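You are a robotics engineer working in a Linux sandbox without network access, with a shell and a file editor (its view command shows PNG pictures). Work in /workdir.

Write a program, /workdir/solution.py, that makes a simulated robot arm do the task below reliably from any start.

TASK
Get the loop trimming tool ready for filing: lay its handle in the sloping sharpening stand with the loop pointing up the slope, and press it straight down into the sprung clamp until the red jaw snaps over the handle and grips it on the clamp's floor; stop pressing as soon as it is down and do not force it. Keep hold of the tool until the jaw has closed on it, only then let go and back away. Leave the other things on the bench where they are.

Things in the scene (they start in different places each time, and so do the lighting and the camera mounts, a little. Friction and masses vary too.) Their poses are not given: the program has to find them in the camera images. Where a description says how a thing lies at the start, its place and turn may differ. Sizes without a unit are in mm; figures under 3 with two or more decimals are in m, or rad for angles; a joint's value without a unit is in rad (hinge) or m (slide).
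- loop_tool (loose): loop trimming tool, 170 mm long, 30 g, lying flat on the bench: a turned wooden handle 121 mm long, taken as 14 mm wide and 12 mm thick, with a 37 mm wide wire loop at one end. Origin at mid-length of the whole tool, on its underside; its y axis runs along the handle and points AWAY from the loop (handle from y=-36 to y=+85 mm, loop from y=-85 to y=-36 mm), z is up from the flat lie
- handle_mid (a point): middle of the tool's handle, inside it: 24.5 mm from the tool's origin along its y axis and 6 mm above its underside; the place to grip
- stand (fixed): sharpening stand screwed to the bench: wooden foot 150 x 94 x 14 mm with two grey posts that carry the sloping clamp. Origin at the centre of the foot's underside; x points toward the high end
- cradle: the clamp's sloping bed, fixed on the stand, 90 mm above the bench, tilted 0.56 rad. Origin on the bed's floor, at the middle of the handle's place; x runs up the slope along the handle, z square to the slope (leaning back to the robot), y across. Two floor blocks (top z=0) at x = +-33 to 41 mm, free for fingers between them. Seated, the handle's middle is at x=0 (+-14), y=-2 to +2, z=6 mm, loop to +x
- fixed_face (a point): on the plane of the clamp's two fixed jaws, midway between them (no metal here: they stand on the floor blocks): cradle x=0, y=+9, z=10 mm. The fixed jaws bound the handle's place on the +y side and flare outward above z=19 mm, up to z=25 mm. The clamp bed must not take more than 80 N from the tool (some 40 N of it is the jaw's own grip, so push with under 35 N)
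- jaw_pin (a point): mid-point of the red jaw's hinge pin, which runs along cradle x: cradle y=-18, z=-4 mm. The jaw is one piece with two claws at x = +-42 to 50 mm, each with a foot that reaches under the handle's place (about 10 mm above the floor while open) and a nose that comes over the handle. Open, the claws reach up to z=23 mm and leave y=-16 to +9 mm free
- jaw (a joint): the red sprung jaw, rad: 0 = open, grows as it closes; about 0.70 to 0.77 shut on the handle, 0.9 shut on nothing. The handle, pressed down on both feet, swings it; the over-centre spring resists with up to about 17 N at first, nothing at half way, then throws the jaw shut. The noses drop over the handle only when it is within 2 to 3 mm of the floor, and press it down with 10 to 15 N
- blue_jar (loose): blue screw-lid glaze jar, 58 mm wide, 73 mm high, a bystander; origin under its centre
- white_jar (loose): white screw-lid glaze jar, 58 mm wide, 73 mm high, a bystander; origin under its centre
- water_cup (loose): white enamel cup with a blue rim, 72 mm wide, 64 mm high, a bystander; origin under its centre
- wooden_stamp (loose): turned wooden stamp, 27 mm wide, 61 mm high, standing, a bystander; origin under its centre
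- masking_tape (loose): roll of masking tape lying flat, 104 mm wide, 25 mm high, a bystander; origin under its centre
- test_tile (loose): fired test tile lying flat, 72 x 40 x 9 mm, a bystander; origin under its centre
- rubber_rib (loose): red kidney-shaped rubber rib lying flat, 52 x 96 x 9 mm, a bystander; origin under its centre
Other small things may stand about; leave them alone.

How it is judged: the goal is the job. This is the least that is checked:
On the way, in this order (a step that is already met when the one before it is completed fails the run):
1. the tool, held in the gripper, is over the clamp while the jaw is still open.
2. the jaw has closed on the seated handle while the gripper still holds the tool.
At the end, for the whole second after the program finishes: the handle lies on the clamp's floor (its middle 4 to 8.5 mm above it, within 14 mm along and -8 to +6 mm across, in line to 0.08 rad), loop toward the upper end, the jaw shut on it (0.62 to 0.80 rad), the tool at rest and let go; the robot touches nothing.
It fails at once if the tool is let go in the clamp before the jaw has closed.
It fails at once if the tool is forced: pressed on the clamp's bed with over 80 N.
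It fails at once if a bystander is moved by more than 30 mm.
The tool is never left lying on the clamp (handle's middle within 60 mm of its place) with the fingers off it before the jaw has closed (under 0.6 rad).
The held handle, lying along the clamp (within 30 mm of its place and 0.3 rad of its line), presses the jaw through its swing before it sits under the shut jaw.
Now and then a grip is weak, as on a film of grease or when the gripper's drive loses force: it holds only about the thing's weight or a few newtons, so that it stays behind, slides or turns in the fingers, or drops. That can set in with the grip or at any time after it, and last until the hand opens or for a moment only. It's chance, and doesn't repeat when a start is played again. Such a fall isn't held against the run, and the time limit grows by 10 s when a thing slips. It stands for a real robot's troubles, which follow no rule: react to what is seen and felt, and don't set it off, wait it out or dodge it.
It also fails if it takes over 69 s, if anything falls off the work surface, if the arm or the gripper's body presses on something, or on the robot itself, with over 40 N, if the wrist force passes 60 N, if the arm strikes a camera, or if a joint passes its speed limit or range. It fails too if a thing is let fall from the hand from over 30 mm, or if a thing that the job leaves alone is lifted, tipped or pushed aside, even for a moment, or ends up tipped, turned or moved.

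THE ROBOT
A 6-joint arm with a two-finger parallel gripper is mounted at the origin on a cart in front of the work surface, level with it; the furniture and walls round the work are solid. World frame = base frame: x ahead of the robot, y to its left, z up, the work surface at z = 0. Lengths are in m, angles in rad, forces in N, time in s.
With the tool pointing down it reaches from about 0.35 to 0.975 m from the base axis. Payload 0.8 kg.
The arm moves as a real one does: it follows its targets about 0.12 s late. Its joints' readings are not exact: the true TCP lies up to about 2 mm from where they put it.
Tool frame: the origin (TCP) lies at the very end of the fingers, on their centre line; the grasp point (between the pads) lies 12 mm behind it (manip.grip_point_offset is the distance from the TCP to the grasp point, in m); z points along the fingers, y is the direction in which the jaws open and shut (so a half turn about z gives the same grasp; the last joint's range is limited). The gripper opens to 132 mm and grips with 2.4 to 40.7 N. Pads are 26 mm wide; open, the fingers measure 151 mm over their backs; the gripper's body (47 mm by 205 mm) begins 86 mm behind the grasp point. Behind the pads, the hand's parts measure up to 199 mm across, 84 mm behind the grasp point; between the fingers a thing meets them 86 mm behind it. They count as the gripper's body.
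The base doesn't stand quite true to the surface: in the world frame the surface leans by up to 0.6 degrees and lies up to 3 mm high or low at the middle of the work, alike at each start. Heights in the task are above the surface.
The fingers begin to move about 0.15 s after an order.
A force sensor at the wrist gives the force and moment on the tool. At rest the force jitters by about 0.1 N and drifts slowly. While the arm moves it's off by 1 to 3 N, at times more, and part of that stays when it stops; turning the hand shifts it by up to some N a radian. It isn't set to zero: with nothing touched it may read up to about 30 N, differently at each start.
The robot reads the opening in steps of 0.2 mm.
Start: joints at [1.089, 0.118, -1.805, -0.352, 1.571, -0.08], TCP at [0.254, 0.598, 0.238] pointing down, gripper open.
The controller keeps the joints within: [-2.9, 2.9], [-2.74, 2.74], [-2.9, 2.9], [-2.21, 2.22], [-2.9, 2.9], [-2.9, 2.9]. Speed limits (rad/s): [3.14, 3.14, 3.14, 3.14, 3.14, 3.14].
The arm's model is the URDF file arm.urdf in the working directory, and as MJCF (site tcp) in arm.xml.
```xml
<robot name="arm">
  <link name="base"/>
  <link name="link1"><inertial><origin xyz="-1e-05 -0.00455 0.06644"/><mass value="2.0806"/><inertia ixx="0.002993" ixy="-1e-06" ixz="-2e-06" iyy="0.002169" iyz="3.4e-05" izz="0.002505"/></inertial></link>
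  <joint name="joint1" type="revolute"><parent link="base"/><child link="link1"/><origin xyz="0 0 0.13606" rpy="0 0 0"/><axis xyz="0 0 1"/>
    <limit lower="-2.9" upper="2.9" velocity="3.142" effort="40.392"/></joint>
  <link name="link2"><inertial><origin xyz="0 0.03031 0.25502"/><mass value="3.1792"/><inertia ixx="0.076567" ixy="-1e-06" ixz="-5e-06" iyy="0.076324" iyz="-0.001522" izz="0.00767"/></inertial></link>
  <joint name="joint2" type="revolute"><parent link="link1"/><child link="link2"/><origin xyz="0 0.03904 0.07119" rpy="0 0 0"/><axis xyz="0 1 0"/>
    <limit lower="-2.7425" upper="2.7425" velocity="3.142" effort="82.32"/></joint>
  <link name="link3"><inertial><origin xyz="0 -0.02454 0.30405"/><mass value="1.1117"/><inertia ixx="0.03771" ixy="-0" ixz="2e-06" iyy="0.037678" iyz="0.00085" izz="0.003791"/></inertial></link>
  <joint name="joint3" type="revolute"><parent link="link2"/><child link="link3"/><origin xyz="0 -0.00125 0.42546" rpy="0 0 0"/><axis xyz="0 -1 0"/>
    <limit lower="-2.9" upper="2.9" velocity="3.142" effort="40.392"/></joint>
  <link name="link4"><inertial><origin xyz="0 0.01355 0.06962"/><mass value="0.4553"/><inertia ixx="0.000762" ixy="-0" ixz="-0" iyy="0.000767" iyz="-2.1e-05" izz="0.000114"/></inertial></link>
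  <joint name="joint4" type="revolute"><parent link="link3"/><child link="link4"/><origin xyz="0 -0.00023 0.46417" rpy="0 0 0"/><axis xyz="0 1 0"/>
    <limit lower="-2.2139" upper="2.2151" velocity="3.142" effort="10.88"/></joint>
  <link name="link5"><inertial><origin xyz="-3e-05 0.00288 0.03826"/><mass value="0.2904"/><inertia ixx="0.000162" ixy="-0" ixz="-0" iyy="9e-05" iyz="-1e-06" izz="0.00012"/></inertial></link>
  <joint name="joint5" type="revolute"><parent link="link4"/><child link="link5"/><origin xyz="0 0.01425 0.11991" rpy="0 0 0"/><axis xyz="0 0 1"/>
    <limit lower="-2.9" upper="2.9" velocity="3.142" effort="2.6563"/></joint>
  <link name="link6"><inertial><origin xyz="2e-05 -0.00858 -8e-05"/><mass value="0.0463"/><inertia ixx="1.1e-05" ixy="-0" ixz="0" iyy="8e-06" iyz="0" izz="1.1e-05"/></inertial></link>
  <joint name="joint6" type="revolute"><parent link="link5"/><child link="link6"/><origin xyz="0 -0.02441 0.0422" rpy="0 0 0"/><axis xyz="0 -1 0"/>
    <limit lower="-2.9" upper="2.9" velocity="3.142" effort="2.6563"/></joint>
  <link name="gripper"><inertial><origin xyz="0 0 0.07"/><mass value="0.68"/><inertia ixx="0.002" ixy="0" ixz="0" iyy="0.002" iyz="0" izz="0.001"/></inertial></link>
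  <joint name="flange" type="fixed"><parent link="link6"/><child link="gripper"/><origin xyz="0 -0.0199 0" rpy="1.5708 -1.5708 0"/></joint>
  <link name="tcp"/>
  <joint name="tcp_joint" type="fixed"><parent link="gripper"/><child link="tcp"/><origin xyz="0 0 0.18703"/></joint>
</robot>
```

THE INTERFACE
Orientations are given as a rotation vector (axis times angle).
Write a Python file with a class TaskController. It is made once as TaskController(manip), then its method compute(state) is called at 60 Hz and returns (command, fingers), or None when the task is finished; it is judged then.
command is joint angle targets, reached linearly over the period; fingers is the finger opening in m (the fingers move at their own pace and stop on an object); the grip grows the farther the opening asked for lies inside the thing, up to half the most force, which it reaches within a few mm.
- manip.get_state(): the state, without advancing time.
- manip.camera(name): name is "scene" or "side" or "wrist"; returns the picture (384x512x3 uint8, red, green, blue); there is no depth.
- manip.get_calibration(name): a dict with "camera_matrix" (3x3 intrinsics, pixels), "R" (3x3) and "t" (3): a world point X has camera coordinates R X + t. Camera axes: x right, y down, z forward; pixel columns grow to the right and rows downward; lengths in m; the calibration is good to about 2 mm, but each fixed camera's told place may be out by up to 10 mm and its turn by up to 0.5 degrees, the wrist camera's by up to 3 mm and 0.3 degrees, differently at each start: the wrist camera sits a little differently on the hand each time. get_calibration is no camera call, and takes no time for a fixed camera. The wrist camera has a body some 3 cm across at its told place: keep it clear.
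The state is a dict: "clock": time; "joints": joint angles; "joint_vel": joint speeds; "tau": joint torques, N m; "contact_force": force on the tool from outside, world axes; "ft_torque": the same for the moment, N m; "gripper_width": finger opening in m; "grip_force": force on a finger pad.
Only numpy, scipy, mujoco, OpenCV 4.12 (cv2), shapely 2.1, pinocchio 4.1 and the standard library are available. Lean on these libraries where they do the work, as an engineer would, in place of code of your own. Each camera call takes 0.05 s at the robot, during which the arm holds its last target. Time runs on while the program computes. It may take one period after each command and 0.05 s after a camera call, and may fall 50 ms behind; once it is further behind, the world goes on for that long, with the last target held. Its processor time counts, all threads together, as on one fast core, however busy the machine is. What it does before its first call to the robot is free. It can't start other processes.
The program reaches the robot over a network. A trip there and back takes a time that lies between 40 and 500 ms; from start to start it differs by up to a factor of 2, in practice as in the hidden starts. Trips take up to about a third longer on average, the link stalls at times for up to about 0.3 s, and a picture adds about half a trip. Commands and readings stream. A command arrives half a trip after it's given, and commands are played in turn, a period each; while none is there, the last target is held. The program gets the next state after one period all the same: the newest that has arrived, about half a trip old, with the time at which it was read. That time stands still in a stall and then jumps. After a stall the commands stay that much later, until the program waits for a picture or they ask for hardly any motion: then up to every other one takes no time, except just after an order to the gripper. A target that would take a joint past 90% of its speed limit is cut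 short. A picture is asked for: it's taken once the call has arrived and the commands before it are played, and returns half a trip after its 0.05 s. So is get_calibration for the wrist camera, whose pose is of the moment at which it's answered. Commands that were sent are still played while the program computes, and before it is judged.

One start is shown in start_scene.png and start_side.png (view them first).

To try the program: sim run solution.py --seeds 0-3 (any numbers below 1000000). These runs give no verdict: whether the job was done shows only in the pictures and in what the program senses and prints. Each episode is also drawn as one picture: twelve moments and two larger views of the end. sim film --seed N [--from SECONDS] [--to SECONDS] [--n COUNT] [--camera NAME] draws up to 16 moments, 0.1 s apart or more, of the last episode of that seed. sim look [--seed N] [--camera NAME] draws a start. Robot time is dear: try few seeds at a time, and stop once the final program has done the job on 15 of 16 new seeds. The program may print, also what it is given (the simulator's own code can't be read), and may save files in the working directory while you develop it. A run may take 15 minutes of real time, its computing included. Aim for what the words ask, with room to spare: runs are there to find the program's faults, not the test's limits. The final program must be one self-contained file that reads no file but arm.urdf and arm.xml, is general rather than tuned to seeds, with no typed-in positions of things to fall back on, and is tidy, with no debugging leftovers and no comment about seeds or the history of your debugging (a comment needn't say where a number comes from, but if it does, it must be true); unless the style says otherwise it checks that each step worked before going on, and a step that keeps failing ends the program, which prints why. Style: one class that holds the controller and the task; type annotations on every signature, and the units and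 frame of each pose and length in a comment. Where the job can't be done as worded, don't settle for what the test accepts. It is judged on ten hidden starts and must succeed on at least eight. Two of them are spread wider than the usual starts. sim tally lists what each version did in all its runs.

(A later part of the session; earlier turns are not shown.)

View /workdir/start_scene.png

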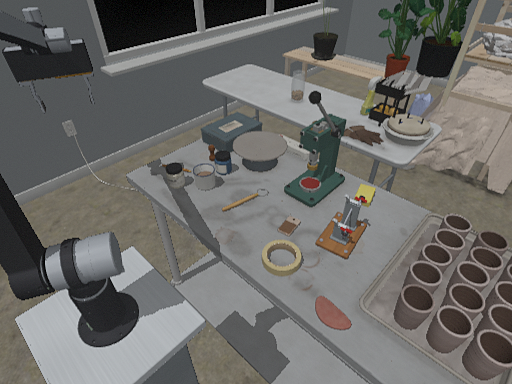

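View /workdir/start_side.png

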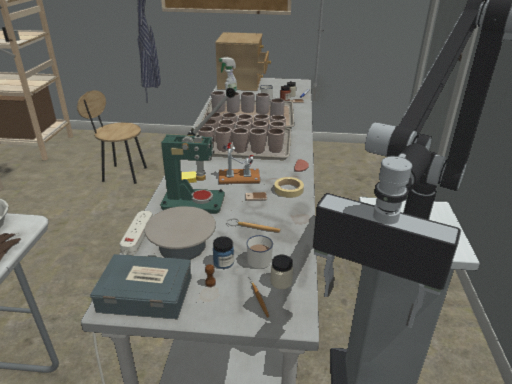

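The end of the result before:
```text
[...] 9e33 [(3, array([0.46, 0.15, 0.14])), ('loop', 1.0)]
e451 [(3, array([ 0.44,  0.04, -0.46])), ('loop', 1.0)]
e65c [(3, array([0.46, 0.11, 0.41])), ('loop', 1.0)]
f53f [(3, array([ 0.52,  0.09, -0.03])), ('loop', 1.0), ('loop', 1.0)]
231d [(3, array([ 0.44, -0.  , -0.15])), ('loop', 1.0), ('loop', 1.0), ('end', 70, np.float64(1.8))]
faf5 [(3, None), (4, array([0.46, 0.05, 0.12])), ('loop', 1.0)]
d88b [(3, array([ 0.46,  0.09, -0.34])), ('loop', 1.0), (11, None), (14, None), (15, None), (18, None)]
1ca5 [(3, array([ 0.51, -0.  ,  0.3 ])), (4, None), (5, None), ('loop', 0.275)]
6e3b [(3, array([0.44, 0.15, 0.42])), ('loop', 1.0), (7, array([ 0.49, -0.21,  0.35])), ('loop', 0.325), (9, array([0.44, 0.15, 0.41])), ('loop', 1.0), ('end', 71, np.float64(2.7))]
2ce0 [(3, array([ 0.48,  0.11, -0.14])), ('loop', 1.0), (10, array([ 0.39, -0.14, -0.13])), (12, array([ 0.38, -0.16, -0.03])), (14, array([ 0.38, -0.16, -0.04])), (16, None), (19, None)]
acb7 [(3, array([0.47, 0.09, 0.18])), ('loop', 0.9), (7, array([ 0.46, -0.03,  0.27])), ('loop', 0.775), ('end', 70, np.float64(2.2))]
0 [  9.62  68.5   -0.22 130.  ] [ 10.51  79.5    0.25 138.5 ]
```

```bash
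cd /workdir && sim run solution.py --seeds 402,404 | grep -v drawn
```

```bash
cd /workdir && cat solution.py | head -420
```

```bash
cd /workdir && cat solution.py | tail -n +421
```

```text
seed 402: ran (26.27 s, 0.58 s of it while the program computed)
  peaks (forces smoothed over 0.04 s; joint_speed as a share of its limit): {'wrist_N': 18.23, 'joint_speed': 0.45}
  printed:
    [ 4.7 s] stand at [ 0.474 -0.234 -0.002 -0.121]
    [ 6.8 s] tool at [ 0.507 -0.004  0.006  0.295]
    [21.7 s] handle down after 10.9 mm, peak 19 N
    [22.7 s] the jaw has shut on the handle
    [24.9 s] done: the tool is clamped at -2.0 mm along, +2.7 mm across, +0.004 rad
seed 404: ran (27.73 s, 0.59 s of it while the program computed)
  peaks (forces smoothed over 0.04 s; joint_speed as a share of its limit): {'wrist_N': 17.94, 'joint_speed': 0.45}
  printed:
    [ 4.7 s] stand at [ 0.503 -0.266  0.002 -0.129]
    [ 7.1 s] tool at [ 0.455  0.152  0.006 -0.472]
    [23.1 s] handle down after 12.2 mm, peak 18 N
    [24.3 s] the jaw has shut on the handle
    [26.4 s] done: the tool is clamped at -4.5 mm along, +2.8 mm across, +0.003 rad
2 run
```

```text
"""Pick up the loop trimming tool and press its handle into the sharpening stand's sprung clamp.

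Lengths are in m, angles in rad, forces in N and times in s. Frames:
  world   the robot's base frame, z up, the bench top near z = 0
  hand    origin at the TCP, x toward the wrist camera, z from the fingertips toward the wrist
  handle  origin in the middle of the tool's handle, x toward the loop, z up from its flat lie
  stand   origin under the middle of the foot, x toward the high end, z up
  cradle  origin on the clamp's floor, x up the slope, z square to it
The hand frame is kept parallel to the handle frame, and at the clamp to the cradle frame.
"""
from collections.abc import Generator, Iterator
from typing import Any

import cv2
import mujoco
import numpy as np
from scipy.interpolate import PchipInterpolator
from scipy.ndimage import binary_closing, label
from scipy.optimize import least_squares
from scipy.spatial.transform import Rotation

Array = np.ndarray
Pose = np.ndarray  # x, y, z (m, world), yaw about world z, tilt that raises the x axis (rad)
Frame = np.ndarray  # 4x4 transform into the world (m)
Extent = tuple[float, float]  # m, along a frame's x and y
View = dict[str, Any]  # one picture: colour layers, camera calibration and the hand's frame
# The handle as seen in a frame: x of its "tail" and "head", "y" at x = 0, "girth" (width at the
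# head), all in m, and its "yaw" in rad.
Sighting = dict[str, float]
Steps = Generator[None, None, Any]  # a piece of the task that yields once per control period

PERIOD = 1 / 60  # s
MAX_ATTEMPTS = 5

# The tool (m, handle frame).
HANDLE_TAIL = -0.0605  # x of the bare end
HANDLE_HEAD = 0.0725  # x of the brass ferrule's end, where the loop begins
HANDLE_SIZE = (HANDLE_HEAD - HANDLE_TAIL, 0.012)  # length and mean width
HANDLE_RADIUS = 0.006  # axis above the underside
FERRULE_WIDTH = 0.010
LOOP_CENTRE = 0.092  # x
LOOP_RADII = (0.020, 0.018)  # along x and y

# The stand (m, stand frame).
FOOT_SIZE = (0.150, 0.094)
FOOT_TOP = 0.014
SCREWS = np.array([[x, y, 0.015] for x in (-0.060, 0.060) for y in (-0.036, 0.036)])
SCREW_RADIUS = 0.0047
CRADLE = np.array([0, 0, 0.090, 0, 0.56])  # the cradle's pose less the stand's (m, rad)

# The clamp (m, cradle frame).
CLAW_X = 0.046
CLAW_BACK_OPEN = -0.030  # y: an open claw's back lies beyond this
CLAW_BACK_SHUT = -0.027  # y: a shut claw's back lies within this
FEET_Z = 0.010  # top of the open jaw's feet
APPROACH_Z = 0.085  # TCP height from which the hand follows the cradle's z axis
PRESS_START_Z = 0.028  # TCP height with the handle just above the claws
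PRESS_END_Z = -0.016  # lowest TCP height, just above the jaw's tie rod
STEER_LIMIT = 0.005  # how far the target may be steered off the line of the press
FINGER_ROOM = 0.012  # largest TCP |x| that leaves the fingers clear of the floor blocks

# Forces (N).
TOUCH_FORCE = 3.0
SEAT_FORCE = 6.0  # on the clamp's floor: the handle is down
SPRING_FORCE = 10.0  # on the jaw's feet: the spring is being pressed
PRESS_LIMIT = 30.0
BUMP_FORCE = 22.0  # during a free move
FIRM_GRIP = 10.0  # on a pad

# Hand and motion (m).
LANE_X = 0.44  # world: the hand crosses the bench near its front edge, clear of tall equipment
LANE_Z = 0.15  # world: TCP height while crossing
LIFT = 0.08  # above the bench, higher than the loose things on it
WIDE_OPENING = 0.11  # finger opening that leaves the wrist camera's view free
OPENING = 0.038  # finger opening round the handle
NARROW_OPENING = 0.027  # the same, where something lies close beside it
RELEASE_OPENING = 0.055  # leaves room for the wrist to spring back as it is unloaded
HELD_WIDTH = (0.008, 0.019)  # finger opening with the handle held
SPEED = 0.25  # m/s, mean over a move
SLOW_SPEED = 0.06  # m/s, near the clamp or the bench
JOINT_SPEED = 1.4  # rad/s, the most that is asked for: leaves room for a jerk after a link stall
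WRIST_TURN = 2.75  # rad, largest hand yaw away from the arm's plane

BENCH_CENTRE_X = 0.6  # m, world: middle of the reachable area searched with the fixed cameras
BENCH_HALF = (0.33, 0.6)  # m, half its size
MIN_MATCH = 0.42  # least score of a shape match; a perfect one has 1
MIN_CLOSE_MATCH = 0.58  # the same for the handle in a close look
MIN_LOOP = 0.45  # least share of the loop's outline that must be seen


class TaskController:
    """Finds the stand and the tool, seats the tool by feel, and grips it anew if it slips."""

    def __init__(self, manip: Any) -> None:
        self.manip = manip
        self.model = mujoco.MjModel.from_xml_path("arm.xml")
        self.data = mujoco.MjData(self.model)
        self.state: dict[str, Any] = manip.get_state()
        self.stale = 0  # periods for which no new reading has come
        self.joints = np.array(self.state["joints"], float)  # rad, commanded
        hand = self._hand_frame(self.joints)
        self.pose: Pose = np.r_[hand[:3, 3], np.arctan2(hand[1, 0], hand[0, 0]), 0.0]  # commanded
        self.opening = WIDE_OPENING  # m, commanded
        self.camera_shift = 0.0  # m, hand y: true minus told place of the wrist camera
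        self.foot_redness: dict[str, float] = {}  # how each camera shows the stand's wood
        self.screws: list[tuple[View, Array, Array]] = []  # view, point (m, stand frame), pixel
        self.stand: Pose = np.zeros(5)  # the stand frame, once found
        self.home: Pose = np.zeros(5)  # a free place for the handle on the bench, where it first lay
        self.grip: Sighting | None = None  # the handle in the hand frame, once it is lifted
        self.grip_along = 0.0  # m, handle x at which it was gripped
        self.last_held = self.pose[:2]  # m, world xy: where the fingers last had the tool
        self.steps = self._task()

    def compute(self, state: dict[str, Any]) -> tuple[Array, float] | None:
        """Advance the task by one period; returns joint targets (rad) and finger opening (m)."""
        self.stale = self.stale + 1 if state["clock"] <= self.state["clock"] else 0
        self.state = state
        if self._holding():
            self.last_held = self._tcp()[:2]
        try:
            next(self.steps)
        except StopIteration:
            return None
        except RuntimeError as reason:
            self._report(f"giving up: {reason}")
            return None
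        return self.joints.copy(), self.opening

    def _report(self, text: str) -> None:
        print(f"[{self.state['clock']:4.1f} s] {text}")

    # ---------------------------------------------------------------- the task

    def _task(self) -> Steps:
        """The whole job. Here and below, a RuntimeError ends the program with its reason."""
        views = [self._look(camera) for camera in ("scene", "side")]
        yield from self._survey_stand(views)
        tool, view = yield from self._search_bench(self._handle_places(views))
        self.home = self._offset(tool, z=-tool[2])
        yield from self._pick(tool, view)
        yield from self._draw_free()
        for attempt in range(1, MAX_ATTEMPTS + 1):
            trouble = yield from self._carry_and_seat()
            if trouble is None:
                yield from self._release()
                return
            self._report(f"attempt {attempt}: {trouble}")
            if attempt < MAX_ATTEMPTS:
                yield from self._grip_anew()
        raise RuntimeError(f"the tool is not seated after {MAX_ATTEMPTS} attempts")

    def _survey_stand(self, views: list[View]) -> Steps:
        """Find the stand in the fixed cameras' views, then measure it with the wrist camera."""
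        plane = self._shift(x=BENCH_CENTRE_X, z=FOOT_TOP)
        matches = [self._find_stand(view, plane, BENCH_HALF) for view in views]
        found = [stand for score, stand in matches if score >= MIN_MATCH]
        if not found:
            raise RuntimeError("the stand is not to be seen")
        self.stand = found[0]
        # TCP x and z (m, stand frame) and tilt from which the clamp leaves the screws in sight
        for x, z, tilt in ((-0.115, 0.175, 0.3), (-0.10, 0.18, 0.2), (-0.08, 0.18, 0.1)):
            yield from self._cross(self._offset(self.stand, x=x, z=z, tilt=tilt))
            view = self._look("wrist")
            plane = self._frame(self._offset(self.stand, z=FOOT_TOP))
            score, stand = self._find_stand(view, plane, (0.12, 0.12))
            if score >= MIN_MATCH:
                self.stand = stand
                self.screws += self._find_screws(view)
            if self._screw_count() >= 3:
                break
        self._fit_stand()
        self._report(f"stand at {np.round(self.stand[:4], 3)}")

    def _search_bench(self, places: list[Array]) -> Steps:
        """Look closely at places (m, world xy), then wherever a handle shows.

        Returns the handle frame's pose and the wrist view it was found in.
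        """
        self.opening = WIDE_OPENING
        visited: list[Array] = []
        while len(visited) < 5:
            if not places:
                places = self._handle_places([self._look(camera) for camera in ("scene", "side")])
            places = [p for p in places if all(np.linalg.norm(p - old) > 0.04 for old in visited)]
            if not places:
                break
            x, y = place = places.pop(0)
            visited.append(place)
            yield from self._cross(np.array([np.clip(x - 0.065, 0.34, 0.48), y, LANE_Z, 0, 0.15]))
            view = self._look("wrist")
            tool = self._find_tool(view, np.array([x, y, HANDLE_RADIUS, 0, 0]))
            if tool is not None:
                bearing = np.arctan2(tool[1], tool[0])
                away = (tool[3] - bearing + np.pi) % (2 * np.pi) - np.pi
                tool[3] = bearing + np.clip(away, -WRIST_TURN, WRIST_TURN)
                self._report(f"tool at {np.round(tool[:4], 3)}")
                return tool, view
        raise RuntimeError("the tool is not to be seen")

    def _pick(self, tool: Pose, view: View) -> Steps:
        """Straddle the handle, feel for the bench with the fingertips, and grip."""
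        # Away from its first place the tool may lie on or against something. It may then be taken
        # off centre, to be laid down again, and the fingers feel their way from higher up.
        at_home = np.linalg.norm(tool[:2] - self.home[:2]) < 0.03
        self.grip_along, opening = self._choose_grip(view, tool, 0.008 if at_home else 0.045)
        self.opening, self.last_held = opening, tool[:2]
        place = self._offset(tool, x=self.grip_along, z=-tool[2])
        yield from self._move(self._offset(place, z=LIFT), self._offset(place, z=0.011 if at_home else 0.032))
        rest = yield from self._tare()
        while self._force(rest)[2] < TOUCH_FORCE:
            if self.pose[2] < -0.015:
                raise RuntimeError("the fingertips do not meet the bench")
            yield from self._creep(z=-0.014 if self.pose[2] > 0.009 else -0.008)
        height = self._tcp()[2]  # m, world
        yield from self._ease_off(rest, TOUCH_FORCE)
        if height > 0.008:
            # This is not the bench: rise well clear, so that the closing fingers do not drag it.
            yield from self._move(self._offset(self.pose, z=0.003))
        elif at_home:
            self.home[2] = height
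        yield from self._close()
        if self._holding() and not self._firm():
            self._report("the grip is weak: closing again")
            gripping = self.pose
            yield from self._move(self._offset(gripping, z=0.004))  # the fingertips must not scrape
            yield from self._open(opening)
            yield from self._move(gripping)
            yield from self._close()

    def _draw_free(self) -> Steps:
        """If something overhangs the gripped tool's loop, draw the tool back from under it."""
        view = self._look("wrist")
        seen = self._see_held_handle(view)
        if seen is None or not self._firm():
            return
        hand = np.r_[view["hand"][:3, 3], self.pose[3:]]
        handle = self._offset(hand, seen["head"] - HANDLE_HEAD, seen["y"], HANDLE_RADIUS)
        hidden = 1 - self._loop_evidence(view, handle)
        if hidden > 0.3:
            self._report("the loop is covered: drawing the tool back")
            back = 0.015 + 0.04 * hidden  # m
            self.home = self._offset(self.home, x=-back)
            yield from self._move(self._offset(self.pose, z=0.008), self._offset(self.pose, x=-back, z=0.03),
                                  speed=SLOW_SPEED, settle=False)

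    def _carry_and_seat(self) -> Steps:
        """Take the gripped tool to the clamp and press it home; returns None or what went wrong."""
        if not self._holding():
            return "the fingers did not take the handle"
        self.grip = None
        trouble, view = yield from self._carry(np.r_[self.pose[:2], LIFT, self.pose[3:]], SPEED)
        if trouble:
            return trouble
        self.grip = self._see_held_handle(view)
        # The pads centre the handle, so any sideways offset seen is the camera's own.
        self.camera_shift -= self.grip["y"]
        self._fit_stand()
        line = self._offset(self.stand + CRADLE, x=HANDLE_HEAD - self.grip["head"])
        for height, speed in ((APPROACH_Z, SPEED), (PRESS_START_Z, SLOW_SPEED)):
            trouble, view = yield from self._carry(self._offset(line, z=height), speed)
            if trouble:
                return trouble
        if self._claw_back(view) > CLAW_BACK_OPEN:
            raise RuntimeError("the jaw is not open")
        return (yield from self._seat(line))

    def _carry(self, goal: Pose, speed: float) -> Steps:
        """Carry the tool to a pose (speed in m/s); returns any grip trouble and the last wrist view."""
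        while True:
            arrived = yield from self._cross(goal, speed, carrying=True)
            view = self._look("wrist")
            trouble = self._grip_trouble(view)
            if trouble or arrived:
                return trouble, view

    def _grip_trouble(self, view: View) -> str | None:
        """What is wrong with the grip, if anything, by the fingers' readings and a wrist view."""
        if not self._holding():
            return "the tool is gone from the fingers"
        if not self._firm():
            return "the grip has gone weak"
        seen = self._see_held_handle(view)
        # A tool that droops or has slid toward the fingertips looks thinner at the head.
        if (seen is None or abs(seen["head"] - HANDLE_HEAD) > FINGER_ROOM
                or abs(seen["head"] - seen["tail"] - HANDLE_SIZE[0]) > 0.018
                or abs(seen["girth"] - FERRULE_WIDTH) > 0.0013):
            return "the handle lies badly in the fingers"
        tolerances = {"tail": 0.007, "head": 0.004, "girth": 0.001}  # m
        if self.grip and any(abs(seen[key] - self.grip[key]) > most for key, most in tolerances.items()):
            return "the tool has moved in the fingers"
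        return None

    def _seat(self, line: Pose) -> Steps:
        """Press along a pose's z axis until the jaw is seen shut; returns None or what went wrong."""
        rest = yield from self._tare()
        for _ in range(3):
            down = yield from self._press(line, rest)
            yield from self._ease_off(rest, SEAT_FORCE)
            back = self._claw_back(self._look("wrist"))
            # Without the feel of the floor, the picture alone must leave no doubt.
            if back > CLAW_BACK_SHUT + (0 if down else 0.002) and self._holding():
                self._report("the jaw has shut on the handle")
                return None
            if not down:
                break
        if back > CLAW_BACK_OPEN:
            raise RuntimeError("the jaw has swung but not shut on the held handle")
        return "the press left the jaw open"

    def _press(self, line: Pose, rest: Array) -> Steps:
        """Press until the handle is felt to be down (True), or it slips or jams (False).

        rest is the wrist force reading (N, world axes) with nothing touched.
        """
        to_line = np.linalg.inv(self._frame(line))
        contact, peak = None, 0.0  # TCP z (m, along the line) at the first touch; most force (N)
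        times, heights = [], []  # s; TCP z (m, along the line)
        # Going lower than this (m, along the line) means the fingers are sliding over the handle.
        lowest = min(-0.002, (to_line @ np.r_[self._tcp(), 1])[2] - 0.005)
        while self._holding():
            x, y, z, _ = to_line @ np.r_[self._tcp(), 1]
            force = self._force(rest)
            peak = max(peak, force[2])
            if contact is None and force[2] > TOUCH_FORCE:
                contact = z
            times.append(self.state["clock"])
            heights.append(z)
            halted = np.interp(times[-1] - 0.15, times, heights) - z < 0.0003
            if contact is not None and contact - z > 0.75 * FEET_Z and halted and force[2] > SEAT_FORCE:
                self._report(f"handle down after {1000 * (contact - z):.1f} mm, peak {peak:.0f} N")
                return True
            if force[2] > SPRING_FORCE:
                lowest = min(lowest, z - FEET_Z - 0.002)
            if z < max(lowest, PRESS_END_Z) or np.linalg.norm(force) > PRESS_LIMIT:
                break
            # The wrist gives way under load: steer back onto the line, but yield to the jaws.
            give = force[:2] - np.clip(force[:2], -4, 4)
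            aim = (to_line @ np.r_[self.pose[:3], 1])[:2]
            steer = -np.array([0.6 * x, 2.0 * y]) + 0.001 * give  # m/s
            steer[(np.abs(aim) > STEER_LIMIT) & (steer * aim > 0)] = 0
            yield from self._creep(*steer, z=-0.014 if z > FEET_Z + 0.008 else -0.005)
        return False

    def _ease_off(self, rest: Array, load: float) -> Steps:
        """Stop pressing: draw back until the force is within load (N) of rest (N, world axes)."""
        start = self._tcp()
        yield from self._move(np.r_[start, self.pose[3:]], settle=False)
        while self._force(rest)[2] > load and np.linalg.norm(self.pose[:3] - start) < 0.008:
            yield from self._creep(z=0.006)
        yield from self._wait(0.25)

    def _release(self) -> Steps:
        """Let go, back away, and check that the tool stayed in the clamp."""
        yield from self._open(RELEASE_OPENING)
        yield from self._leave_clamp()
        view = self._look("wrist")
        seat = self._offset(self.stand + CRADLE, z=HANDLE_RADIUS)
        seen = self._see_handle(view, self._frame(seat))
        if seen is None or self._claw_back(view) < CLAW_BACK_SHUT:
            raise RuntimeError("the tool did not stay under the jaw")
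        along, across, yaw = seen["head"] - HANDLE_HEAD, seen["y"], seen["yaw"]
        place = f"{1000 * along:+.1f} mm along, {1000 * across:+.1f} mm across, {yaw:+.3f} rad"
        if abs(along) > 0.014 or abs(across) > 0.006 or abs(yaw) > 0.08:
            raise RuntimeError(f"the tool is clamped out of place: {place}")
        self._report(f"done: the tool is clamped at {place}")
        if self._loop_evidence(view, self._offset(seat, x=along, y=across)) < MIN_LOOP:
            self._report("note: the loop is not seen lying flat; it may stand on edge after a fall")

    def _grip_anew(self) -> Steps:
        """After a slip: lay the tool down on the bench if it is still held, find it, and pick it."""
        if self._at_clamp():
            yield from self._leave_clamp()
        if self._holding():
            yield from self._lay_down()
        yield from self._open()
        if self.pose[2] < LIFT / 2:
            yield from self._move(self.pose + [0, 0, LIFT, 0, 0], settle=False)
        tool, view = yield from self._search_bench([self.last_held])
        yield from self._pick(tool, view)

    def _lay_down(self) -> Steps:
        """Bring the held tool back to where it first lay, unless it falls on the way."""
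        place = self._offset(self.home, x=self.grip_along)
        if np.linalg.norm(self.pose[:2] - place[:2]) > 0.03:
            if self.pose[2] < LIFT / 2:
                yield from self._move(self._offset(self.pose, z=LIFT), settle=False)
            # Come in backward with the loop raised, so that a drooping tool does not dig in.
            yield from self._cross(self._offset(place, x=0.03, z=0.115, tilt=0.3))
        if self._holding():
            yield from self._move(self._offset(place, z=0.02), self._offset(place, z=0.003), speed=SLOW_SPEED)

    def _leave_clamp(self) -> Steps:
        """Back the hand out along the cradle's z axis."""
        height = np.linalg.solve(self._frame(self.stand + CRADLE), np.r_[self.pose[:3], 1])[2]
        if height < APPROACH_Z - 0.005:
            yield from self._move(self._offset(self.pose, z=APPROACH_Z - height), speed=SLOW_SPEED)

    def _at_clamp(self) -> bool:
        """Whether the hand is on the line of approach to the clamp."""
        cradle = self.stand + CRADLE
        place = np.linalg.solve(self._frame(cradle), np.r_[self.pose[:3], 1])
        return bool(np.hypot(*place[:2]) < 0.03 and np.abs(self.pose[3:] - cradle[3:]).max() < 0.05)

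    # ---------------------------------------------------------------- frames

    @staticmethod
    def _shift(x: float = 0.0, y: float = 0.0, z: float = 0.0) -> Frame:
        """An unturned frame at a place (m, world)."""
        frame = np.eye(4)
        frame[:3, 3] = x, y, z
        return frame

    def _frame(self, pose: Pose) -> Frame:
        frame = self._shift(*pose[:3])
        frame[:3, :3] = Rotation.from_euler("ZY", [pose[3], -pose[4]]).as_matrix()
        return frame

    def _offset(self, pose: Pose, x: float = 0.0, y: float = 0.0, z: float = 0.0,
                yaw: float = 0.0, tilt: float = 0.0) -> Pose:
        """The pose moved along its own axes (m), then turned and tilted (rad)."""
```

```text
        return np.r_[(self._frame(pose) @ [x, y, z, 1.0])[:3], pose[3] + yaw, pose[4] + tilt]

    def _hand_frame(self, joints: Array) -> Frame:
        """The hand frame at the given joint angles (rad)."""
        self.data.qpos[:] = joints
        mujoco.mj_kinematics(self.model, self.data)
        frame = self._shift(*self.data.site("tcp").xpos)
        frame[:3, :3] = self.data.site("tcp").xmat.reshape(3, 3) * [1, -1, -1]
        return frame

    def _tcp(self) -> Array:
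        """Where the joints' readings put the TCP (m, world)."""
        return self._hand_frame(self.state["joints"])[:3, 3]

    # ---------------------------------------------------------------- motion and feel

    def _solve(self, pose: Pose, near: Array) -> Array:
        """The joint angles (rad) for a hand pose, starting from nearby ones."""
        goal, joints, jacobian = self._frame(pose), near.copy(), np.zeros((6, 6))
        for _ in range(20):
            hand = self._hand_frame(joints)
            turn = Rotation.from_matrix(goal[:3, :3] @ hand[:3, :3].T).as_rotvec()
            error = np.r_[goal[:3, 3] - hand[:3, 3], turn]
            if np.abs(error).max() < 1e-5:
                break
            mujoco.mj_comPos(self.model, self.data)
            mujoco.mj_jacSite(self.model, self.data, jacobian[:3], jacobian[3:], 0)
            joints += jacobian.T @ np.linalg.solve(jacobian @ jacobian.T + 1e-6 * np.eye(6), error)
        if np.abs(error).max() > 1e-3 or np.any(np.abs(joints) > self.model.jnt_range[:, 1] - 0.02):
            raise RuntimeError(f"the pose {np.round(pose, 3)} is out of reach")
        return joints

    def _command(self, pose: Pose) -> None:
        """Make a hand pose near the last one the target."""
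        self.pose, self.joints = pose, self._solve(pose, self.joints)

    def _move(self, *poses: Pose, speed: float = SPEED, carrying: bool = False,
              settle: bool = True) -> Steps:
        """Move the hand smoothly through the poses at a mean speed (m/s).

        When carrying, the hand brakes as soon as the grip fails. Returns whether it arrived.
        """
        path = np.array([self.pose, *poses])
        legs = np.linalg.norm(np.diff(path, axis=0) * [1, 1, 1, 0.25, 0.25], axis=1) + 1e-6  # m
        curve = PchipInterpolator(np.r_[0, np.cumsum(legs)] / legs.sum(), path)

        def pose_at(phase: float) -> Pose:
            return curve(phase**3 * (10 - 15 * phase + 6 * phase**2))

        samples, joints = 20, [self.joints]
        for sample in range(1, samples + 1):
            joints.append(self._solve(pose_at(sample / samples), joints[-1]))
        joint_time = np.abs(np.diff(joints, axis=0)).max() * samples / JOINT_SPEED
        duration = max(legs.sum() / speed, 2.6 * np.sqrt(legs.sum()), joint_time, 0.15)
        rest, phase, pace = np.array(self.state["contact_force"]), 0.0, 1.0
        guarded = not self._at_clamp()  # at the clamp a move may begin under load
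        bump = BUMP_FORCE + 10 * np.ptp(path[:, 3:], axis=0).sum()  # turning the hand shifts the reading
        while phase < 1 and pace > 0:
            if pace < 1 or (carrying and not self._firm()):
                pace -= PERIOD / 0.35
            phase = min(phase + max(pace, 0) * PERIOD / duration, 1)
            self._command(pose_at(phase))
            yield
            if guarded and np.linalg.norm(self._force(rest)) > bump:
                raise RuntimeError("the hand ran into something")
        if settle:
            yield from self._settle()
        return phase >= 1

    def _cross(self, goal: Pose, speed: float = SPEED, carrying: bool = False) -> Steps:
        """Like _move, but a long way leads along the bench's front edge, and a short one rises first."""
        start, path = self.pose, []
        distance = np.linalg.norm(goal[:2] - start[:2])
        if distance > 0.10:
            for share, end in ((0.15, start), (0.8, goal)):
                x, y, z = start[:3] + share * (goal[:3] - start[:3])
                path.append(np.array([min(x, LANE_X), y, max(z, LANE_Z), *end[3:]]))
        elif goal[2] > start[2] + 0.03 and distance > 0.02:
            path.append(np.r_[start[:2], goal[2], start[3:]])
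        return (yield from self._move(*path, goal, speed=speed, carrying=carrying))

    def _creep(self, x: float = 0.0, y: float = 0.0, z: float = 0.0) -> Steps:
        """One period at a small velocity (m/s, hand frame); holds still while readings are late."""
        if self.stale < 3:
            self._command(self._offset(self.pose, x * PERIOD, y * PERIOD, z * PERIOD))
        yield

    def _wait(self, seconds: float) -> Steps:
        until = self.state["clock"] + seconds
        while self.state["clock"] < until:
            yield

    def _settle(self) -> Steps:
        """Wait until the readings show the arm at rest at its target, for 1.2 s at most."""
        until, calm = self.state["clock"] + 1.2, 0
        while calm < 4 and self.state["clock"] < until:
            yield
            near = np.abs(self.state["joints"] - self.joints).max() < 0.004
            calm = calm + 1 if near and np.abs(self.state["joint_vel"]).max() < 0.02 else 0

    def _open(self, width: float = OPENING) -> Steps:
        """Open the fingers to a width (m)."""
        self.opening = width
        until = self.state["clock"] + 2.0
        while self.state["gripper_width"] < width - 0.003:
            if self.state["clock"] > until:
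                raise RuntimeError("the fingers do not open")
            yield

    def _close(self) -> Steps:
        self.opening = 0.0
        until = self.state["clock"] + 1.5
        while self.state["gripper_width"] > HELD_WIDTH[1] and self.state["clock"] < until:
            yield
        yield from self._wait(0.25)

    def _holding(self) -> bool:
        return bool(HELD_WIDTH[0] < self.state["gripper_width"] < HELD_WIDTH[1])

    def _firm(self) -> bool:
        return self._holding() and self.state["grip_force"] > FIRM_GRIP

    def _tare(self) -> Steps:
        """The wrist force reading (N, world axes) with nothing touched, averaged over a few periods."""
        readings = []
        for _ in range(6):
            yield
            readings.append(self.state["contact_force"])
        return np.mean(readings, axis=0)

    def _force(self, rest: Array) -> Array:
        """The force on the hand (N, hand frame), given the reading at rest (N, world axes)."""
        return self._frame(self.pose)[:3, :3].T @ (self.state["contact_force"] - rest)

    # ---------------------------------------------------------------- pictures

    def _look(self, camera: str) -> View:
        """Take a picture with the arm at rest."""
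        picture = self.manip.camera(camera)
        calibration = self.manip.get_calibration(camera)
        self.state = self.manip.get_state()
        hand = self._hand_frame(self.state["joints"])
        return {**self._segment(picture), **calibration, "hand": hand, "camera": camera}

    @staticmethod
    def _segment(picture: Array) -> dict[str, Array]:
        """Layers from colour ratios, which shadows leave alone, balanced on the grey surfaces."""
        rgb = cv2.GaussianBlur(picture.astype(np.float32), (3, 3), 0.6) + 2
        sample = rgb[::4, ::4].reshape(-1, 3)
        grey = sample[(sample.min(1) > 0.75 * sample.max(1)) & (sample.min(1) > 40)]
        red, green, blue = cv2.split(rgb / np.median(grey / grey[:, 1:2], axis=0))
        warmth = 1 - blue / red
        redness = (red - green) / np.maximum(red - blue, 1)  # 0 yellow ... 1 red
        warm = (warmth > 0.24) & (red - blue > 10)
        layers = {
            "brightness": np.log(green),
            "redness": redness,
            "warm": warm,
            "foot": warm & (redness > 0.44) & (redness < 0.75),
            "red": warm & (warmth > 0.35) & (redness > 0.905),  # the claws, not the rubber rib
        }
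        return {name: layer.astype(np.float32) for name, layer in layers.items()}

    def _layer(self, view: View, name: str) -> Array:
        """A layer of the view. The handle differs from other wood by being yellower than the foot."""
        if name != "handle":
            return view[name]
        yellower = self.foot_redness.get(view["camera"], 0.6) - view["redness"]
        return view["warm"] * ((yellower > 0.045) & (yellower < 0.34))

    def _projection(self, view: View) -> Array:
        """The 3x4 matrix from world points (m) to the view's pixels."""
        origin = view["t"]
        if view["camera"] == "wrist":
            origin = origin - view["R"] @ view["hand"][:3, 1] * self.camera_shift
        return view["camera_matrix"] @ np.c_[view["R"], origin]

    def _project(self, view: View, frame: Frame, point: Array) -> Array:
        """The pixel of a point (m) given in a frame."""
        pixel = self._projection(view) @ frame @ np.r_[point, 1]
        return pixel[:2] / pixel[2]

    def _rectify(self, view: View, layer: str, plane: Frame, half: Extent,
                 step: float) -> tuple[Array, Array, Array]:
        """A layer laid onto a frame's xy plane: the map, its columns' x and its rows' y (m)."""
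        xs, ys = (np.arange(-round(h / step), round(h / step) + 1) * step for h in half)
        grid = np.array([[step, 0, xs[0]], [0, step, ys[0]], [0, 0, 0], [0, 0, 1]])
        flat = cv2.warpPerspective(self._layer(view, layer), self._projection(view) @ plane @ grid,
                                   (len(xs), len(ys)), flags=cv2.WARP_INVERSE_MAP | cv2.INTER_LINEAR)
        return flat, xs, ys

    def _match_box(self, view: View, layer: str, plane: Frame, half: Extent,
                   size: Extent) -> Iterator[tuple[float, Pose]]:
        """Scores and poses of the three best matches of a rectangle in a level plane."""
        step, border, margin = 0.003, 0.022, 0.009  # m: map cell, bands inside and outside the edge
        flat, xs, ys = self._rectify(view, layer, plane, half, step)
        count = int(np.hypot(*size) / 2 / step) + 4
        y, x = np.mgrid[-count:count + 1, -count:count + 1] * step
        yaws = np.linspace(-np.pi / 2, np.pi / 2, 30, endpoint=False)
        scores = []
        for yaw in yaws:
            along, across = x * np.cos(yaw) + y * np.sin(yaw), y * np.cos(yaw) - x * np.sin(yaw)
            beyond = np.maximum(np.abs(along) - size[0] / 2, np.abs(across) - size[1] / 2)
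            inside, outside = (beyond <= 0) & (beyond > -border), (beyond > 0) & (beyond < margin)
            kernel = inside / inside.sum() - outside / outside.sum()
            scores.append(cv2.filter2D(flat, -1, kernel, borderType=cv2.BORDER_CONSTANT))
        best, turn = np.max(scores, axis=0), np.argmax(scores, axis=0)
        for _ in range(3):
            _, score, _, (column, row) = cv2.minMaxLoc(best)
            yaw = yaws[turn[row, column]] + np.arctan2(plane[1, 0], plane[0, 0])
            yield score, np.r_[(plane @ [xs[column], ys[row], 0, 1])[:3], yaw, 0]
            cv2.circle(best, (column, row), int(0.075 / step), -1.0, cv2.FILLED)

    # ---------------------------------------------------------------- seeing the stand

    def _find_stand(self, view: View, plane: Frame, half: Extent) -> tuple[float, Pose]:
        """The foot's match score and the stand frame's pose; notes the colour of the foot's wood."""
        score, top = next(self._match_box(view, "foot", plane, half, FOOT_SIZE))
        if score >= MIN_MATCH:
            wood, redness = (self._rectify(view, layer, self._frame(top), (0.07, 0.04), 0.002)[0]
                             for layer in ("foot", "redness"))
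            self.foot_redness[view["camera"]] = float(np.median(redness[wood > 0.5]))

        def red_at_claws(stand: Pose) -> float:
            claws = [self._frame(self._offset(stand + CRADLE, x, -0.02, FEET_Z)) for x in (-CLAW_X, CLAW_X)]
            return sum(self._rectify(view, "red", claw, (0.025, 0.025), 0.002)[0].mean() for claw in claws)

        either_way = [self._offset(top, z=-FOOT_TOP, yaw=turn) for turn in (0, -np.copysign(np.pi, top[3]))]
        return score, max(either_way, key=red_at_claws)

    def _find_screws(self, view: View) -> list[tuple[View, Array, Array]]:
        """The screw heads that show as whole holes in the foot's wood, near where they belong."""
        _, _, stats, centres = cv2.connectedComponentsWithStats(np.uint8(view["warm"] == 0), connectivity=4)
        frame, found = self._frame(self.stand), []
        for screw in SCREWS:
            pixel = self._project(view, frame, screw)
            radius = np.linalg.norm(self._project(view, frame, screw + [0, SCREW_RADIUS, 0]) - pixel)
            fill = stats[:, cv2.CC_STAT_AREA] / (np.pi * radius**2)
            distance = np.where((fill > 0.6) & (fill < 1.4), np.linalg.norm(centres - pixel, axis=1), np.inf)
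            if distance.min() < 3 * radius:
                found.append((view, screw, centres[distance.argmin()]))
        return found

    def _screw_count(self) -> int:
        return len({tuple(screw) for _, screw, _ in self.screws})

    def _fit_stand(self) -> None:
        """Fit the stand's pose to the screw heads seen by the wrist camera."""
        if self._screw_count() < 3:
            raise RuntimeError("too few of the stand's screws are seen")

        def misfit(pose: Array) -> Array:
            frame = self._frame(np.r_[pose, 0])
            return np.ravel([self._project(view, frame, screw) - pixel for view, screw, pixel in self.screws])

        fit = least_squares(misfit, self.stand[:4], loss="soft_l1", x_scale=[1, 1, 1, 10])
        if np.median(np.abs(fit.fun)) > 1.5:  # pixels
            raise RuntimeError("the screws seen do not fit the stand")
        self.stand = np.r_[fit.x, 0]

    def _claw_back(self, view: View) -> float:
        """Cradle y (m) of the upper claw's back, which swings in as the jaw shuts."""
        step = 0.0005  # m
        plane = self._frame(self._offset(self.stand + CRADLE, x=CLAW_X, z=0.012))
        flat, _, ys = self._rectify(view, "red", plane, (0.014, 0.045), step)
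        red_rows = flat.sum(axis=1) * step > 0.004
        if not red_rows.any():
            raise RuntimeError("the jaw is not to be seen")
        return float(ys[red_rows][0])

    # ---------------------------------------------------------------- seeing the tool

    def _handle_places(self, views: list[View]) -> list[Array]:
        """Where (m, world xy) things on the bench look like the handle, the likeliest first."""
        plane = self._shift(x=BENCH_CENTRE_X, z=HANDLE_RADIUS)
        matches = [match for view in views
                   for match in self._match_box(view, "handle", plane, BENCH_HALF, HANDLE_SIZE)]
        matches.sort(key=lambda match: -match[0])
        return [pose[:2] for score, pose in matches if score > 0.75 * MIN_MATCH]

    def _see_handle(self, view: View, frame: Frame) -> Sighting | None:
        """Measure the handle where it lies close to a frame's x axis, in its xy plane."""
        step = 0.0005  # m
        flat, xs, ys = self._rectify(view, "handle", frame, (0.10, 0.012), step)
        width = flat.sum(axis=0) * step
        # The handle is the unbroken stretch through the frame's origin.
        stretches, _ = label(binary_closing(width > 0.004, np.ones(5)))
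        whole = (stretches == stretches[len(xs) // 2]) & (stretches > 0)
        clean = whole & (width > 0.004) & (width < 0.017)
        if clean.sum() * step < 0.05:
            return None
        slope, y = np.polyfit(xs[clean], (ys @ flat[:, clean]) * step / width[clean], 1)
        tail, head = xs[whole][[0, -1]]
        girth = width[(xs > head - 0.018) & (xs < head - 0.002)].mean()
        return {"tail": tail, "head": head, "y": y, "girth": girth, "yaw": np.arctan(slope)}

    def _see_held_handle(self, view: View) -> Sighting | None:
        """Measure the handle between the fingers, in the hand frame."""
        return self._see_handle(view, view["hand"] @ self._shift(z=HANDLE_RADIUS))

    def _loop_evidence(self, view: View, handle: Pose) -> float:
        """The share of the loop's outline along which a thin line is seen."""
        step = 0.0005  # m
        plane = self._frame(self._offset(handle, x=LOOP_CENTRE))
        flat, xs, ys = self._rectify(view, "brightness", plane, (0.03, 0.03), step)
        disc = cv2.getStructuringElement(cv2.MORPH_ELLIPSE, (9, 9))
        line = cv2.morphologyEx(flat, cv2.MORPH_CLOSE, disc) - cv2.morphologyEx(flat, cv2.MORPH_OPEN, disc)
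        angles, scales = np.linspace(-2.5, 2.5, 40)[:, None], np.linspace(0.8, 1.2, 15)
        columns = ((LOOP_RADII[0] * np.cos(angles) * scales - xs[0]) / step).round().astype(int)
        rows = ((LOOP_RADII[1] * np.sin(angles) * scales - ys[0]) / step).round().astype(int)
        return float(np.mean(line[rows, columns].max(axis=1) > 0.08))

    def _choose_grip(self, view: View, tool: Pose, reach: float) -> tuple[float, float]:
        """Handle x within reach (m) and finger opening (m) that miss the things beside the tool."""
        flat, xs, ys = self._rectify(view, "warm", self._frame(tool), (0.07, 0.04), 0.001)

        def cost(grip: tuple[float, float]) -> float:
            along, opening = grip
            beside = (np.abs(ys) > 0.011) & (np.abs(ys) < opening / 2 + 0.012)
            clutter = flat[np.ix_(beside, np.abs(xs - along) < 0.016)].mean()
            return max(clutter - 0.02, 0) + 0.5 * abs(along) + 0.1 * (OPENING - opening)

        places = np.linspace(-reach, reach, 13)
        return min(((along, opening) for along in places for opening in (OPENING, NARROW_OPENING)), key=cost)

    def _shows_ferrule(self, view: View, handle: Pose) -> bool:
        """Whether the head is of brass and the wood as pale as this tool's, going by their colour."""
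        def redness(x: float) -> float:
            patch = self._frame(self._offset(handle, x=x))
            return float(np.median(self._rectify(view, "redness", patch, (0.006, 0.002), 0.001)[0]))

        head, middle, tail = redness(HANDLE_HEAD - 0.009), redness(0.015), redness(HANDLE_TAIL + 0.012)
        return tail - head > 0.06 and self.foot_redness["wrist"] - middle > 0.075

    def _find_tool(self, view: View, near: Pose) -> Pose | None:
        """The handle frame's pose, if the tool lies on the bench near a level pose.

        It is known by its handle's size and by its loop or, with that out of sight, its ferrule.
        """
        options = []
        for score, guess in self._match_box(view, "handle", self._frame(near), (0.2, 0.2), HANDLE_SIZE):
            seen = self._see_handle(view, self._frame(guess)) if score >= MIN_CLOSE_MATCH else None
            if seen is None or abs(seen["head"] - seen["tail"] - HANDLE_SIZE[0]) > 0.012:
                continue
            axis = self._offset(guess, y=seen["y"], yaw=seen["yaw"])
            for end, turn in (("head", 0), ("tail", np.pi)):
                handle = self._offset(self._offset(axis, x=seen[end], yaw=turn), x=-HANDLE_HEAD)
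                this_way = self._see_handle(view, self._frame(handle))
                if this_way is None or this_way["girth"] < 0.85 * FERRULE_WIDTH:
                    continue
                loop = self._loop_evidence(view, handle)
                if loop >= MIN_LOOP or self._shows_ferrule(view, handle):
                    options.append((loop, handle))
        return max(options, key=lambda option: option[0])[1] if options else None
```

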